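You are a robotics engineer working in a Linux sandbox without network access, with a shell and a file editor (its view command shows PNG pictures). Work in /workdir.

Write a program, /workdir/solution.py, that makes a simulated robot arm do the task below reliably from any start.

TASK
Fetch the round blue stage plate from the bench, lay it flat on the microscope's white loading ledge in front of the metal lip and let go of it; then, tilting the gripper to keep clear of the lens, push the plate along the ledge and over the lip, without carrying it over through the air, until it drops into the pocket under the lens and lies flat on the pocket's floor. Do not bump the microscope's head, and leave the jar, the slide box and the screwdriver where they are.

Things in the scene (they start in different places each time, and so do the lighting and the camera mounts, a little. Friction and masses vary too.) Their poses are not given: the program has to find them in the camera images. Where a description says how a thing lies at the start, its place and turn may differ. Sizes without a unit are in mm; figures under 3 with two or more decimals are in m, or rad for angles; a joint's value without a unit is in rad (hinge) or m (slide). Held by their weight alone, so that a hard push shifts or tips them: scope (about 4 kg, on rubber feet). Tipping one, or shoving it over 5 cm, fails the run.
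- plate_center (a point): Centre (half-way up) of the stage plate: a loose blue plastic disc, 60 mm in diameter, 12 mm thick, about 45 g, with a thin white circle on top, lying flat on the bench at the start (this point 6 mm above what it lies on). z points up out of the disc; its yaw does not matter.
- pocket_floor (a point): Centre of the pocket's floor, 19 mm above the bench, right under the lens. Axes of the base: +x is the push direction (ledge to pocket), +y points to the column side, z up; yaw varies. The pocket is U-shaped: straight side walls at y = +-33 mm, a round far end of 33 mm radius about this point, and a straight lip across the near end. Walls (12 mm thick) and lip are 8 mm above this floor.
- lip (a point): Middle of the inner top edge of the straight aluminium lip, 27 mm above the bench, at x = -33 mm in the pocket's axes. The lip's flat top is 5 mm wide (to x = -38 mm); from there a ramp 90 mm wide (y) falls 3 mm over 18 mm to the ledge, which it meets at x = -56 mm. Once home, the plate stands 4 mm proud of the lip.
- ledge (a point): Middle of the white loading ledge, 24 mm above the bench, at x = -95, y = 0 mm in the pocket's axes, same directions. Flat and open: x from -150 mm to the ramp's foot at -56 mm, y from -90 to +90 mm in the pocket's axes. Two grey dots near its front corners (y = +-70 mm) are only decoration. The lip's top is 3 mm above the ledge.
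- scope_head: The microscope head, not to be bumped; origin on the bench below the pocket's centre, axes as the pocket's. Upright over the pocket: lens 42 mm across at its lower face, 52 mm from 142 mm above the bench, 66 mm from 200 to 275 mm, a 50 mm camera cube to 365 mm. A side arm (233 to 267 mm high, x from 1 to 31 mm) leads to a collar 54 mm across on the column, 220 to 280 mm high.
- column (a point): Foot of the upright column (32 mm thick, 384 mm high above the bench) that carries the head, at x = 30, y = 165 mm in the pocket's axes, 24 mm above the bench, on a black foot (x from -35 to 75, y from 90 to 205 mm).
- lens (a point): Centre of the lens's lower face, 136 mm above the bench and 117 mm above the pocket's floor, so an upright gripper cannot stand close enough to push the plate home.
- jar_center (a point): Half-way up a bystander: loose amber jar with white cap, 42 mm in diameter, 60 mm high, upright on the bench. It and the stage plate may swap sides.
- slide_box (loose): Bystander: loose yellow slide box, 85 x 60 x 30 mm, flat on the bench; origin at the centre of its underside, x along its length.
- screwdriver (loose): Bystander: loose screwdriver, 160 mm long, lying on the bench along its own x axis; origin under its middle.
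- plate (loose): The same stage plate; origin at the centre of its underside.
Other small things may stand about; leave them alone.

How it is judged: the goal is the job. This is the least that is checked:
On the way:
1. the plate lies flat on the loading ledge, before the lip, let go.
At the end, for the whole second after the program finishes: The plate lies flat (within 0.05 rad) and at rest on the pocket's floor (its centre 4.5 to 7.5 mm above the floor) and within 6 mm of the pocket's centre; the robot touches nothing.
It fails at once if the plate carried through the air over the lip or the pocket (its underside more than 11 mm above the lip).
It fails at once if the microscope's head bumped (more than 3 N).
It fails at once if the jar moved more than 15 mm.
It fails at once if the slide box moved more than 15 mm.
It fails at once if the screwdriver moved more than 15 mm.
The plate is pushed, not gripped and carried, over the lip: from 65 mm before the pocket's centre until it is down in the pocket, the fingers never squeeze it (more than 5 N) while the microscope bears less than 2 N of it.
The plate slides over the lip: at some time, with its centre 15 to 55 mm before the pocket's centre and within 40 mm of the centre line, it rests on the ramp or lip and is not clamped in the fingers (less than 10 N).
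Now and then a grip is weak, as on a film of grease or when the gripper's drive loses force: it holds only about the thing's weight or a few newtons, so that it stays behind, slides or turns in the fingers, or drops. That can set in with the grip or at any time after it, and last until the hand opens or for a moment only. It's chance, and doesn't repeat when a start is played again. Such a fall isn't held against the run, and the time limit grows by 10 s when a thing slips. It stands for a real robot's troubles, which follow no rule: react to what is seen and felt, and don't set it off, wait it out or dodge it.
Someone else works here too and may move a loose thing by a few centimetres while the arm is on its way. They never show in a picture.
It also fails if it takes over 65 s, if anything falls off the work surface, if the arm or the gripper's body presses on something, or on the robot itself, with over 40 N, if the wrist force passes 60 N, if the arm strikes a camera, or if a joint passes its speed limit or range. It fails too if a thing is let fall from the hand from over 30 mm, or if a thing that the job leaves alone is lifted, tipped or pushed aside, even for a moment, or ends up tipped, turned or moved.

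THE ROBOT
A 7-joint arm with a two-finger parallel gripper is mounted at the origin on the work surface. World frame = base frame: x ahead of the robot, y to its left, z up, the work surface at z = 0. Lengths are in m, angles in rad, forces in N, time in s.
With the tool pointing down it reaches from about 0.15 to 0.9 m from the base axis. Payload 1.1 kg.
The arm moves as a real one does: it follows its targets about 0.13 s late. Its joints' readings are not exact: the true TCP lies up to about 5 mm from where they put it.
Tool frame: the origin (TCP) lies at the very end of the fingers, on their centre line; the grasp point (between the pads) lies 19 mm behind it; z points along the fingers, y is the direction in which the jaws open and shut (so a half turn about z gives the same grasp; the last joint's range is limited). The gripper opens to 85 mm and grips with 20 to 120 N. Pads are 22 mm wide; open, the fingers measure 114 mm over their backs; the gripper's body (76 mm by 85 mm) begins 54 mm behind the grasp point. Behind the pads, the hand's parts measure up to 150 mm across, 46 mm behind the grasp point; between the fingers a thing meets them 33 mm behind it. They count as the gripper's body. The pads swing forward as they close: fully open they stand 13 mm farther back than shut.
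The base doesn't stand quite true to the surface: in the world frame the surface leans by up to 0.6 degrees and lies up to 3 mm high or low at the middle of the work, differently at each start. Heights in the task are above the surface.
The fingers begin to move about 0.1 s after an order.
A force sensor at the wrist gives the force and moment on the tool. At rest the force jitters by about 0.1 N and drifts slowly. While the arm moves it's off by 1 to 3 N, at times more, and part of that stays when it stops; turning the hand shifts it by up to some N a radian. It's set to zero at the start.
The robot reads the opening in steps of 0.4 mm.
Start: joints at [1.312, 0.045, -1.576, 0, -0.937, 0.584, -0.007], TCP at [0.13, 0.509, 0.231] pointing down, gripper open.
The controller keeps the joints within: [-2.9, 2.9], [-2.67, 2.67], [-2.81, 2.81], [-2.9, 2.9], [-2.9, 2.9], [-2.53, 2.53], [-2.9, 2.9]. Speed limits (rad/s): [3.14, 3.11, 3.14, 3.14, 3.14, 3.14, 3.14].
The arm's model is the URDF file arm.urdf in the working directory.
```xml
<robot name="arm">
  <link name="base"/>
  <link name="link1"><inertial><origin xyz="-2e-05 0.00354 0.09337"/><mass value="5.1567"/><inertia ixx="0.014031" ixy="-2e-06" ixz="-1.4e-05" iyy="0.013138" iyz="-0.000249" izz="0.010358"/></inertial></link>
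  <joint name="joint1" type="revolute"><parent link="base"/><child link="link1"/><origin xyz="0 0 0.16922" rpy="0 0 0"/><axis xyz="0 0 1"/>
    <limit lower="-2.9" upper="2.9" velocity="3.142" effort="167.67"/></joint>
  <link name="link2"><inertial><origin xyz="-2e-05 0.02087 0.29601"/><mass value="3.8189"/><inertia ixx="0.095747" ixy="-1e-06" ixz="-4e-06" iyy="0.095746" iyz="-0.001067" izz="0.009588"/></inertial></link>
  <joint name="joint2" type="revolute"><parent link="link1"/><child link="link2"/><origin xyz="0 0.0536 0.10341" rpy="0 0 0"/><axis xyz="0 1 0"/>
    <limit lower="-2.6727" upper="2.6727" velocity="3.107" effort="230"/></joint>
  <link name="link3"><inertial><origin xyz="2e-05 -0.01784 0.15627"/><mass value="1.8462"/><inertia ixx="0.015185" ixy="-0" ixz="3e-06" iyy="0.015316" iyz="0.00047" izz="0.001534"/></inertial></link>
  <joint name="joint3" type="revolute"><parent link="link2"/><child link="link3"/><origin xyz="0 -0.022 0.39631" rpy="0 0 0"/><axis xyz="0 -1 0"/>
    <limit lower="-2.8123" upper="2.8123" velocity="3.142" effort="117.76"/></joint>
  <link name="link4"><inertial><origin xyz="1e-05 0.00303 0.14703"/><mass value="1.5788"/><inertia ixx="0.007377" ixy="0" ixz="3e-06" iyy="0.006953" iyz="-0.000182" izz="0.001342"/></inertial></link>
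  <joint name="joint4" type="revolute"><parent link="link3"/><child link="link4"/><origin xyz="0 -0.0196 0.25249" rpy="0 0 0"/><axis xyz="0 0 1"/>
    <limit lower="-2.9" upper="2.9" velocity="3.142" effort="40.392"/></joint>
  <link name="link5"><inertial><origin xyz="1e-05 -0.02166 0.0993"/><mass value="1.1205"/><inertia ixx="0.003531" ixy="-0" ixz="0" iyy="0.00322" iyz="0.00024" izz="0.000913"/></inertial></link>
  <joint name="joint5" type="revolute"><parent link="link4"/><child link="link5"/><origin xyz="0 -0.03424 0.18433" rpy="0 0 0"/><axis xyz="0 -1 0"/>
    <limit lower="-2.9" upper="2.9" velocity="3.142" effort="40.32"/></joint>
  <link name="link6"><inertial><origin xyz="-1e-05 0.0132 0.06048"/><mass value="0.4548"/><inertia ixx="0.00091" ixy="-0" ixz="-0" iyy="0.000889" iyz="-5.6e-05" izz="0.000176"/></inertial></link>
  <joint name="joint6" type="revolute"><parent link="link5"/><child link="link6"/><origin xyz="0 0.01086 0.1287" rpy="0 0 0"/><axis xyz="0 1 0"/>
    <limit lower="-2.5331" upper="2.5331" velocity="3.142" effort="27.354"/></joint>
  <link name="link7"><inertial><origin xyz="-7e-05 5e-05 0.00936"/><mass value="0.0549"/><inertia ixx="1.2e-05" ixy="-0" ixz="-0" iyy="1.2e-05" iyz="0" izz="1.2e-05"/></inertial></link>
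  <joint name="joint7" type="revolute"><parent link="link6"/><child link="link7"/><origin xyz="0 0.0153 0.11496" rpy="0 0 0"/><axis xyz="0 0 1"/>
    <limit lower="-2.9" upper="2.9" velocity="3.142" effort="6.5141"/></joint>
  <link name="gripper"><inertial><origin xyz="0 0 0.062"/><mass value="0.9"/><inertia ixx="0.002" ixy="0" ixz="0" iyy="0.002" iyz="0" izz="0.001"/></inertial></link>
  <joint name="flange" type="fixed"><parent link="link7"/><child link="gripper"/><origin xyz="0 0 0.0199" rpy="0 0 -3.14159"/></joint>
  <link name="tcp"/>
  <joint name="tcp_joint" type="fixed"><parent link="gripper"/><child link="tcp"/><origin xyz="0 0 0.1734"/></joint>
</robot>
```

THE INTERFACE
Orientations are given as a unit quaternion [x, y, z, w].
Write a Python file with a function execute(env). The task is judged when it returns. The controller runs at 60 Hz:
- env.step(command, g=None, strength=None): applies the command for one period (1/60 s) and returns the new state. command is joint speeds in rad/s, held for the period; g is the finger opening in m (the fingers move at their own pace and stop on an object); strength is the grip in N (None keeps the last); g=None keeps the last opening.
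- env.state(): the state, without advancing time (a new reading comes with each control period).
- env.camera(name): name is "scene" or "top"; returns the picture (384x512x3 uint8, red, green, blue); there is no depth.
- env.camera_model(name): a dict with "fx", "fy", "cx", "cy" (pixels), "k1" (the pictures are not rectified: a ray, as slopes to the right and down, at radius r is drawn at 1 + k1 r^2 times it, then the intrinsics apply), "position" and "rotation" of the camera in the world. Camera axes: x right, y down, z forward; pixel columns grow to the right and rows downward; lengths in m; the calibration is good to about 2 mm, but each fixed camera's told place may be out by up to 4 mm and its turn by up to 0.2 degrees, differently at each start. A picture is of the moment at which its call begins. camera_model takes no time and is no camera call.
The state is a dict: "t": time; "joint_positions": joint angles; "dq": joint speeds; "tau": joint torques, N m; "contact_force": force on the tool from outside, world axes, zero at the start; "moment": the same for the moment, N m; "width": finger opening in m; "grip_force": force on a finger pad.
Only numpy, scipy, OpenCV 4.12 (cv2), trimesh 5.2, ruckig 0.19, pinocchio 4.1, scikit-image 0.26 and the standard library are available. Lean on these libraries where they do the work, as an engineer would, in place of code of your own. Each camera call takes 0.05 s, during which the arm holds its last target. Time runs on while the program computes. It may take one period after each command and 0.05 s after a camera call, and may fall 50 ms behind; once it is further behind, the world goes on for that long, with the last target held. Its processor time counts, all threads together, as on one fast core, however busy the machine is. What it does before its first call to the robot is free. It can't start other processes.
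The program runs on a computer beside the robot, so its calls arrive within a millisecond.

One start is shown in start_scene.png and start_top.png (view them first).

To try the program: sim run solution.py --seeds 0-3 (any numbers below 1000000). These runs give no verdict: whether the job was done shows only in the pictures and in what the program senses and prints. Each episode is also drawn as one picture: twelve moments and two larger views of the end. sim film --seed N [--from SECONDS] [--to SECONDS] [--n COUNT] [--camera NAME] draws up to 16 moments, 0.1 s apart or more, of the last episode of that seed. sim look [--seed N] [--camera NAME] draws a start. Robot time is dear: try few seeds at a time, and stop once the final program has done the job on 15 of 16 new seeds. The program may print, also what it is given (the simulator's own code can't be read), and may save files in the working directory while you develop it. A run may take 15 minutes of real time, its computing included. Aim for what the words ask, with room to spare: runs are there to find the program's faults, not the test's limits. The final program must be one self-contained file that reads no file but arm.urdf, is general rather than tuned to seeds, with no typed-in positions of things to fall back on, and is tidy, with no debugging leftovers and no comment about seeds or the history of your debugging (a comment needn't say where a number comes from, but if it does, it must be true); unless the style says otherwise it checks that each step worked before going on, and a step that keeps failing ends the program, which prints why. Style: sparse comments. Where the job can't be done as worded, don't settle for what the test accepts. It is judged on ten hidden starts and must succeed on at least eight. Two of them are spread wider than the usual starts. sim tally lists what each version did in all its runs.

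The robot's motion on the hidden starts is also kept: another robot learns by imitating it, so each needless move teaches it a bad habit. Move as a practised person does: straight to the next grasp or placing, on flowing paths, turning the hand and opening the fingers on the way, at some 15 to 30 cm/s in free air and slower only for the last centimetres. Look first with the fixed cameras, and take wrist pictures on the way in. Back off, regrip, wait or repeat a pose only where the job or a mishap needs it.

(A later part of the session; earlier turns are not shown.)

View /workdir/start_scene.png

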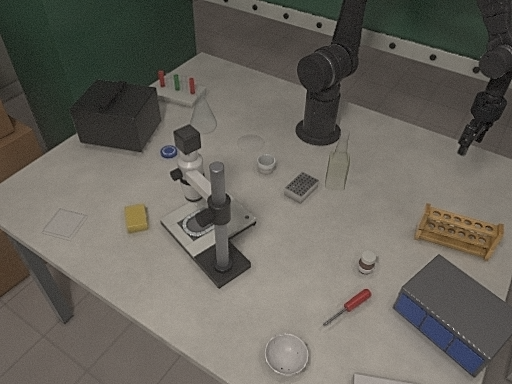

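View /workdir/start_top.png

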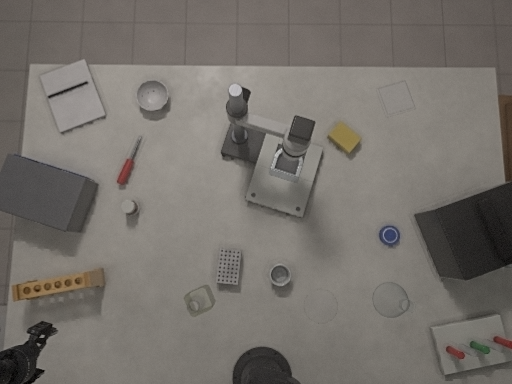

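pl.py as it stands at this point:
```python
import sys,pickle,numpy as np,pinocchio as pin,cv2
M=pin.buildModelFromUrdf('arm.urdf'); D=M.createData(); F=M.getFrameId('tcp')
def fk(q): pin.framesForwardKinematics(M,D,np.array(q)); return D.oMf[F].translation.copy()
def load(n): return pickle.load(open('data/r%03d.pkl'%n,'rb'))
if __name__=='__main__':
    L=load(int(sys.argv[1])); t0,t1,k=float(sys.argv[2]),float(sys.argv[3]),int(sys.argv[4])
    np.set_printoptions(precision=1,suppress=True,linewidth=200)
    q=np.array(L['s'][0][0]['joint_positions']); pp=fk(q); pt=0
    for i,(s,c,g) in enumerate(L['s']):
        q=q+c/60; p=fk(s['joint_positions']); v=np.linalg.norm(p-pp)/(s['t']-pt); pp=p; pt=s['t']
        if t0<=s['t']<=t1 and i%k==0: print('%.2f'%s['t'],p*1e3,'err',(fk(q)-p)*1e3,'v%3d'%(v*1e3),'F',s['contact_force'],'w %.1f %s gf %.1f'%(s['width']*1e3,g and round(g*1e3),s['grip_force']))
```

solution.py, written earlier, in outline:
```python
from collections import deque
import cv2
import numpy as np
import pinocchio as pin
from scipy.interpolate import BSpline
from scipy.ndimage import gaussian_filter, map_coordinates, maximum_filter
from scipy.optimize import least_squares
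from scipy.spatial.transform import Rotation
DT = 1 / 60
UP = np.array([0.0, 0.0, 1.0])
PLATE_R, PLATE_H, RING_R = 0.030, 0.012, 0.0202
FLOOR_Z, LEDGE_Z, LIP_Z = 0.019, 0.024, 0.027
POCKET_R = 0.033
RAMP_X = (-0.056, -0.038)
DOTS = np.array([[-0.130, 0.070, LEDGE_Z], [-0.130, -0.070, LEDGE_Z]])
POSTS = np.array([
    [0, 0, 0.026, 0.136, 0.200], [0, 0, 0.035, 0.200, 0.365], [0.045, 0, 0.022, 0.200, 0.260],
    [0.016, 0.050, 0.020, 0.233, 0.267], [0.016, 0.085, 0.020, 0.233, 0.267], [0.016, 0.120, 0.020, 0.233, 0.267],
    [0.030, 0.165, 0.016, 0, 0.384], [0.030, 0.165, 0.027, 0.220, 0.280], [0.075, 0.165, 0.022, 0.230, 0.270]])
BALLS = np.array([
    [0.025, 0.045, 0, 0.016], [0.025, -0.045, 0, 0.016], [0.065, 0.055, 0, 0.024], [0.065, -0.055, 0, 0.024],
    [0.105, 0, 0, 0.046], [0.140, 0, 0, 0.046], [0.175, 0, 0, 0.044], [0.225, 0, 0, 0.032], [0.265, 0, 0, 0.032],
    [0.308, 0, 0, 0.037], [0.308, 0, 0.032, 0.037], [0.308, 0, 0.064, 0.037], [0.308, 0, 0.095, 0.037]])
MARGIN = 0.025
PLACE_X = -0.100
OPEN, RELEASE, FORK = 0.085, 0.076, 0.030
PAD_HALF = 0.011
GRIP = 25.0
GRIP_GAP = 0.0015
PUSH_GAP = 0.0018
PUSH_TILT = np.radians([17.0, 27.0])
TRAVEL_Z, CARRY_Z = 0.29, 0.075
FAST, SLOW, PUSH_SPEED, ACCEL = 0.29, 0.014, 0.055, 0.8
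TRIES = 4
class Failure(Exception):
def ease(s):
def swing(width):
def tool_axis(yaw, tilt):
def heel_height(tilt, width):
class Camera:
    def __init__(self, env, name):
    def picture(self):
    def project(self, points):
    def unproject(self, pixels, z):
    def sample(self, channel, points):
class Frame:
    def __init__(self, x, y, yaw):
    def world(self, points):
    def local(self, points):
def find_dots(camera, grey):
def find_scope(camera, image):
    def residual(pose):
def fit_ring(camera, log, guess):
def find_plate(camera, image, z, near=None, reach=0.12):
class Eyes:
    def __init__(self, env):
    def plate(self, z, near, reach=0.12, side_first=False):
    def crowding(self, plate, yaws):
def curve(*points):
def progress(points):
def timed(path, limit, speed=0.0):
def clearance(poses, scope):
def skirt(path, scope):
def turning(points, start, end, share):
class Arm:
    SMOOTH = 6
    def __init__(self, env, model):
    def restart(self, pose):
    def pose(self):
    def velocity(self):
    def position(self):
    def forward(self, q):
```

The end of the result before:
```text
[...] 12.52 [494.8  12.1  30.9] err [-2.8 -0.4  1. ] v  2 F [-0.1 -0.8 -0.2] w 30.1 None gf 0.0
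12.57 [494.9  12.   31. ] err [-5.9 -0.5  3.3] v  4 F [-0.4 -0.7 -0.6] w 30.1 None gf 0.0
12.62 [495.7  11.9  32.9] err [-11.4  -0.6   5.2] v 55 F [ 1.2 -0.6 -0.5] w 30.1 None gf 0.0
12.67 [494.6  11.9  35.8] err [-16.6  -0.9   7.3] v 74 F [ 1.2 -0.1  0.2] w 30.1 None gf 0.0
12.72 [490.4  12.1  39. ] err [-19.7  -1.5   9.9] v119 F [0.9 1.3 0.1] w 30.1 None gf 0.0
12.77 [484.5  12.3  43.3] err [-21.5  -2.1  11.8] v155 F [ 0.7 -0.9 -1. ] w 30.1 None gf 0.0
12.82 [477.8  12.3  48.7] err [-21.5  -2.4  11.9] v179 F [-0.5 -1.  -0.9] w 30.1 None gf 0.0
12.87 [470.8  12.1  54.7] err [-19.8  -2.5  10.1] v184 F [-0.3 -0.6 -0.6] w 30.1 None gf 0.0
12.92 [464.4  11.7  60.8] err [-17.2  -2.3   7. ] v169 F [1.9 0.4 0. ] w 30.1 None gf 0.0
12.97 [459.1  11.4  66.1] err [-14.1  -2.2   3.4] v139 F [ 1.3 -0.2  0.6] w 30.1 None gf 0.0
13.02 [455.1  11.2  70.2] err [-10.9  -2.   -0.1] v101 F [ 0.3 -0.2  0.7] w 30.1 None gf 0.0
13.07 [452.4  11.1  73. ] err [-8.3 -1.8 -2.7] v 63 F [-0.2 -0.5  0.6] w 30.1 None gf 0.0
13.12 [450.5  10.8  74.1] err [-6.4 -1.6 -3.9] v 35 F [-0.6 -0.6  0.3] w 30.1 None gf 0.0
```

View /workdir/pics/film_12_3.png

```bash
cd /workdir; cat > t5.py <<'E'
import sys
from pl import *; import solution as S
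np.set_printoptions(precision=1,suppress=True,linewidth=200)
L=load(int(sys.argv[1]))
class E:
    def camera_model(s,n): return L['models'][n]
C={n:S.Camera(E(),n) for n in('top','scene')}
sc=S.find_scope(C['top'],L['pics'][0][2].astype('f')); rows={'top':[],'scene':[]}
for n,st,im in L['pics']:
    h=sc.local(fk(st['joint_positions']))
    if np.linalg.norm(h[:2])>.17: continue
    p,sh=S.find_plate(C[n],im.astype('f'),.030,sc.origin,.2)
    print(n,'%.2f'%st['t'],'tcp',h*1e3,'plate',None if p is None else sc.local(p)*1e3,'%.2f'%sh)
    u,v=C[n].project(sc.world([-.05,0,.03])).astype(int); rows[n].append(im[v-40:v+40,u-40:u+40,::-1])
r=[np.hstack(x[-14:][::2]) for x in rows.values()]; w=min(x.shape[1] for x in r)
cv2.imwrite('m.png',cv2.resize(np.vstack([x[:,:w] for x in r]),None,fx=3.5,fy=3.5,interpolation=cv2.INTER_CUBIC))
E
python t5.py 1
```

View /workdir/m.png

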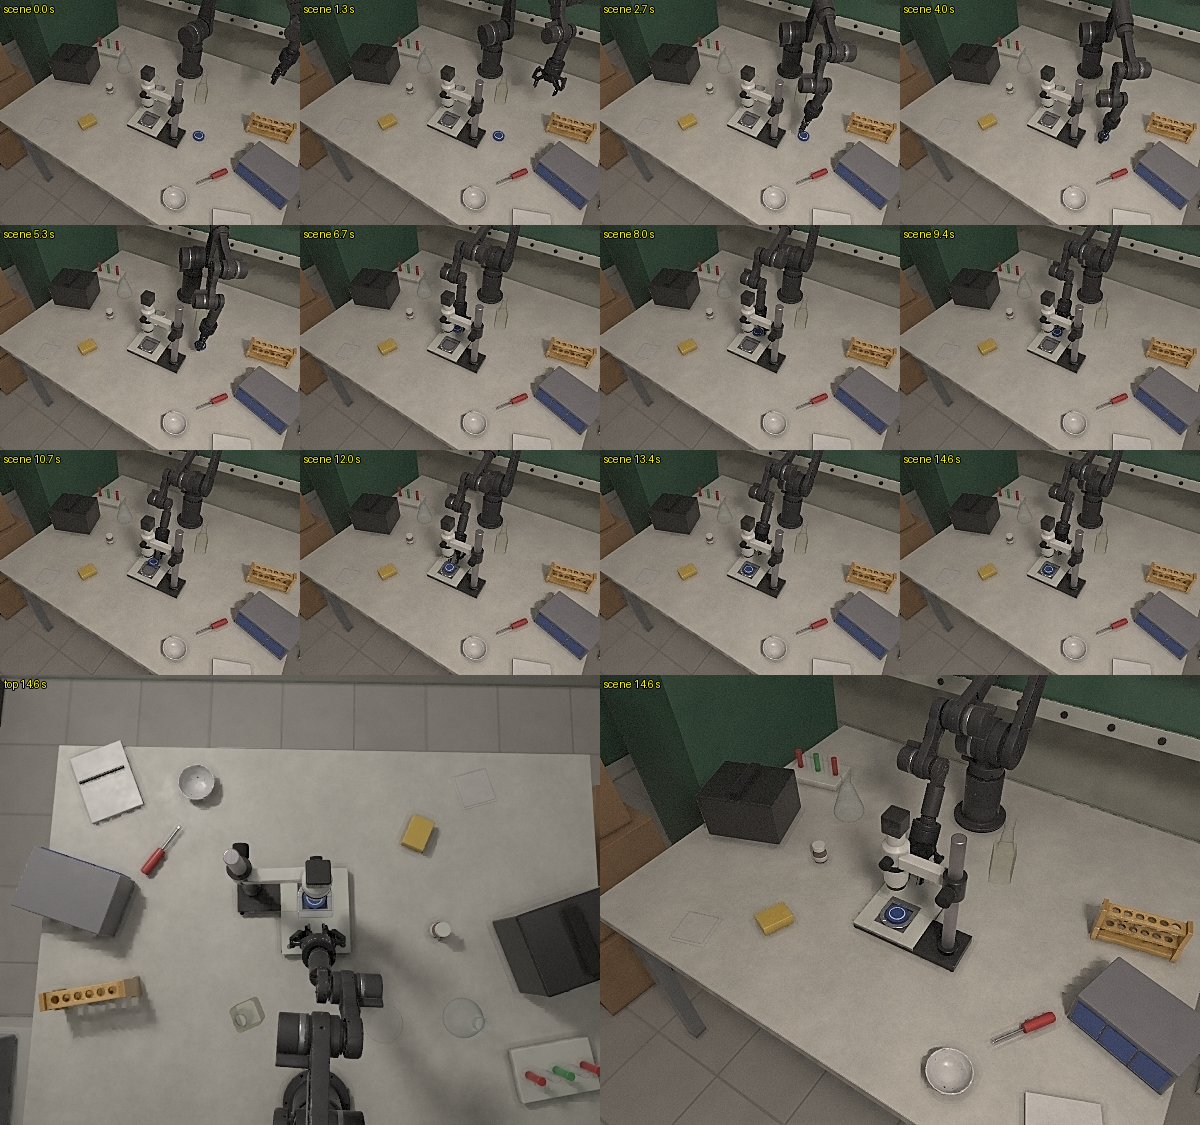

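```text
top 8.68 tcp [-150.1    0.2   25.8] plate [-104.5   -1.    30. ] 1.00
top 8.93 tcp [-149.5   -0.1   26.3] plate [-104.5   -1.1   30. ] 1.00
scene 8.98 tcp [-148.6   -0.2   25.6] plate [-101.5    2.5   30. ] 1.00
top 9.23 tcp [-139.3   -0.7   26.5] plate [-104.5   -0.7   30. ] 1.00
scene 9.28 tcp [-136.5   -0.7   26.8] plate [-99.3   1.   30. ] 1.00
top 9.53 tcp [-128.8   -0.2   27.1] plate [-95.5  -1.5  30. ] 1.00
scene 9.58 tcp [-126.3   -0.    27.2] plate [-89.8   1.5  30. ] 1.00
top 9.83 tcp [-118.5    0.6   27.5] plate [-85.2  -1.1  30. ] 1.00
scene 9.88 tcp [-116.     0.7   27.6] plate [-79.3   1.   30. ] 0.97
top 10.13 tcp [-108.3    0.9   27.8] plate [-75.1  -0.4  30. ] 1.00
scene 10.18 tcp [-105.9    0.9   27.9] plate [-70.8   2.3  30. ] 0.94
top 10.43 tcp [-98.2   0.9  28. ] plate [-65.   -0.2  30. ] 1.00
scene 10.48 tcp [-95.7   0.9  28.2] plate [-61.4   1.9  30. ] 1.00
top 10.73 tcp [-88.1   1.   28.3] plate [-55.2  -0.3  30. ] 1.00
scene 10.78 tcp [-85.7   0.9  28.5] plate [-51.5   1.9  30. ] 1.00
top 11.03 tcp [-78.1   1.   28.8] plate [-45.3  -0.3  30. ] 1.00
scene 11.08 tcp [-75.7   1.   29.1] plate [-42.6   2.1  30. ] 1.00
top 11.33 tcp [-68.    0.9  29.7] plate [-35.3  -0.4  30. ] 1.00
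scene 11.38 tcp [-65.4   1.   30.1] plate [-33.    1.4  30. ] 1.00
top 11.63 tcp [-57.9   1.   30.6] plate [-25.7  -0.1  30. ] 0.83
scene 11.68 tcp [-55.8   1.   30.7] plate [-22.3   1.7  30. ] 0.75
top 11.93 tcp [-48.2   1.1  30.9] plate [-15.5  -0.2  30. ] 0.69
scene 11.98 tcp [-45.3   1.1  31.1] plate [-9.7  3.4 30. ] 0.81
top 13.13 tcp [-76.7   2.3  74.1] plate [-1.9  0.6 30. ] 0.47
scene 13.18 tcp [-78.2   2.1  73.5] plate [ 5.1  5.1 30. ] 1.00
top 13.23 tcp [-79.4   1.9  72.6] plate [-1.9  0.6 30. ] 0.50
scene 13.28 tcp [-80.2   1.7  71.9] plate [ 5.4  5.1 30. ] 1.00
```

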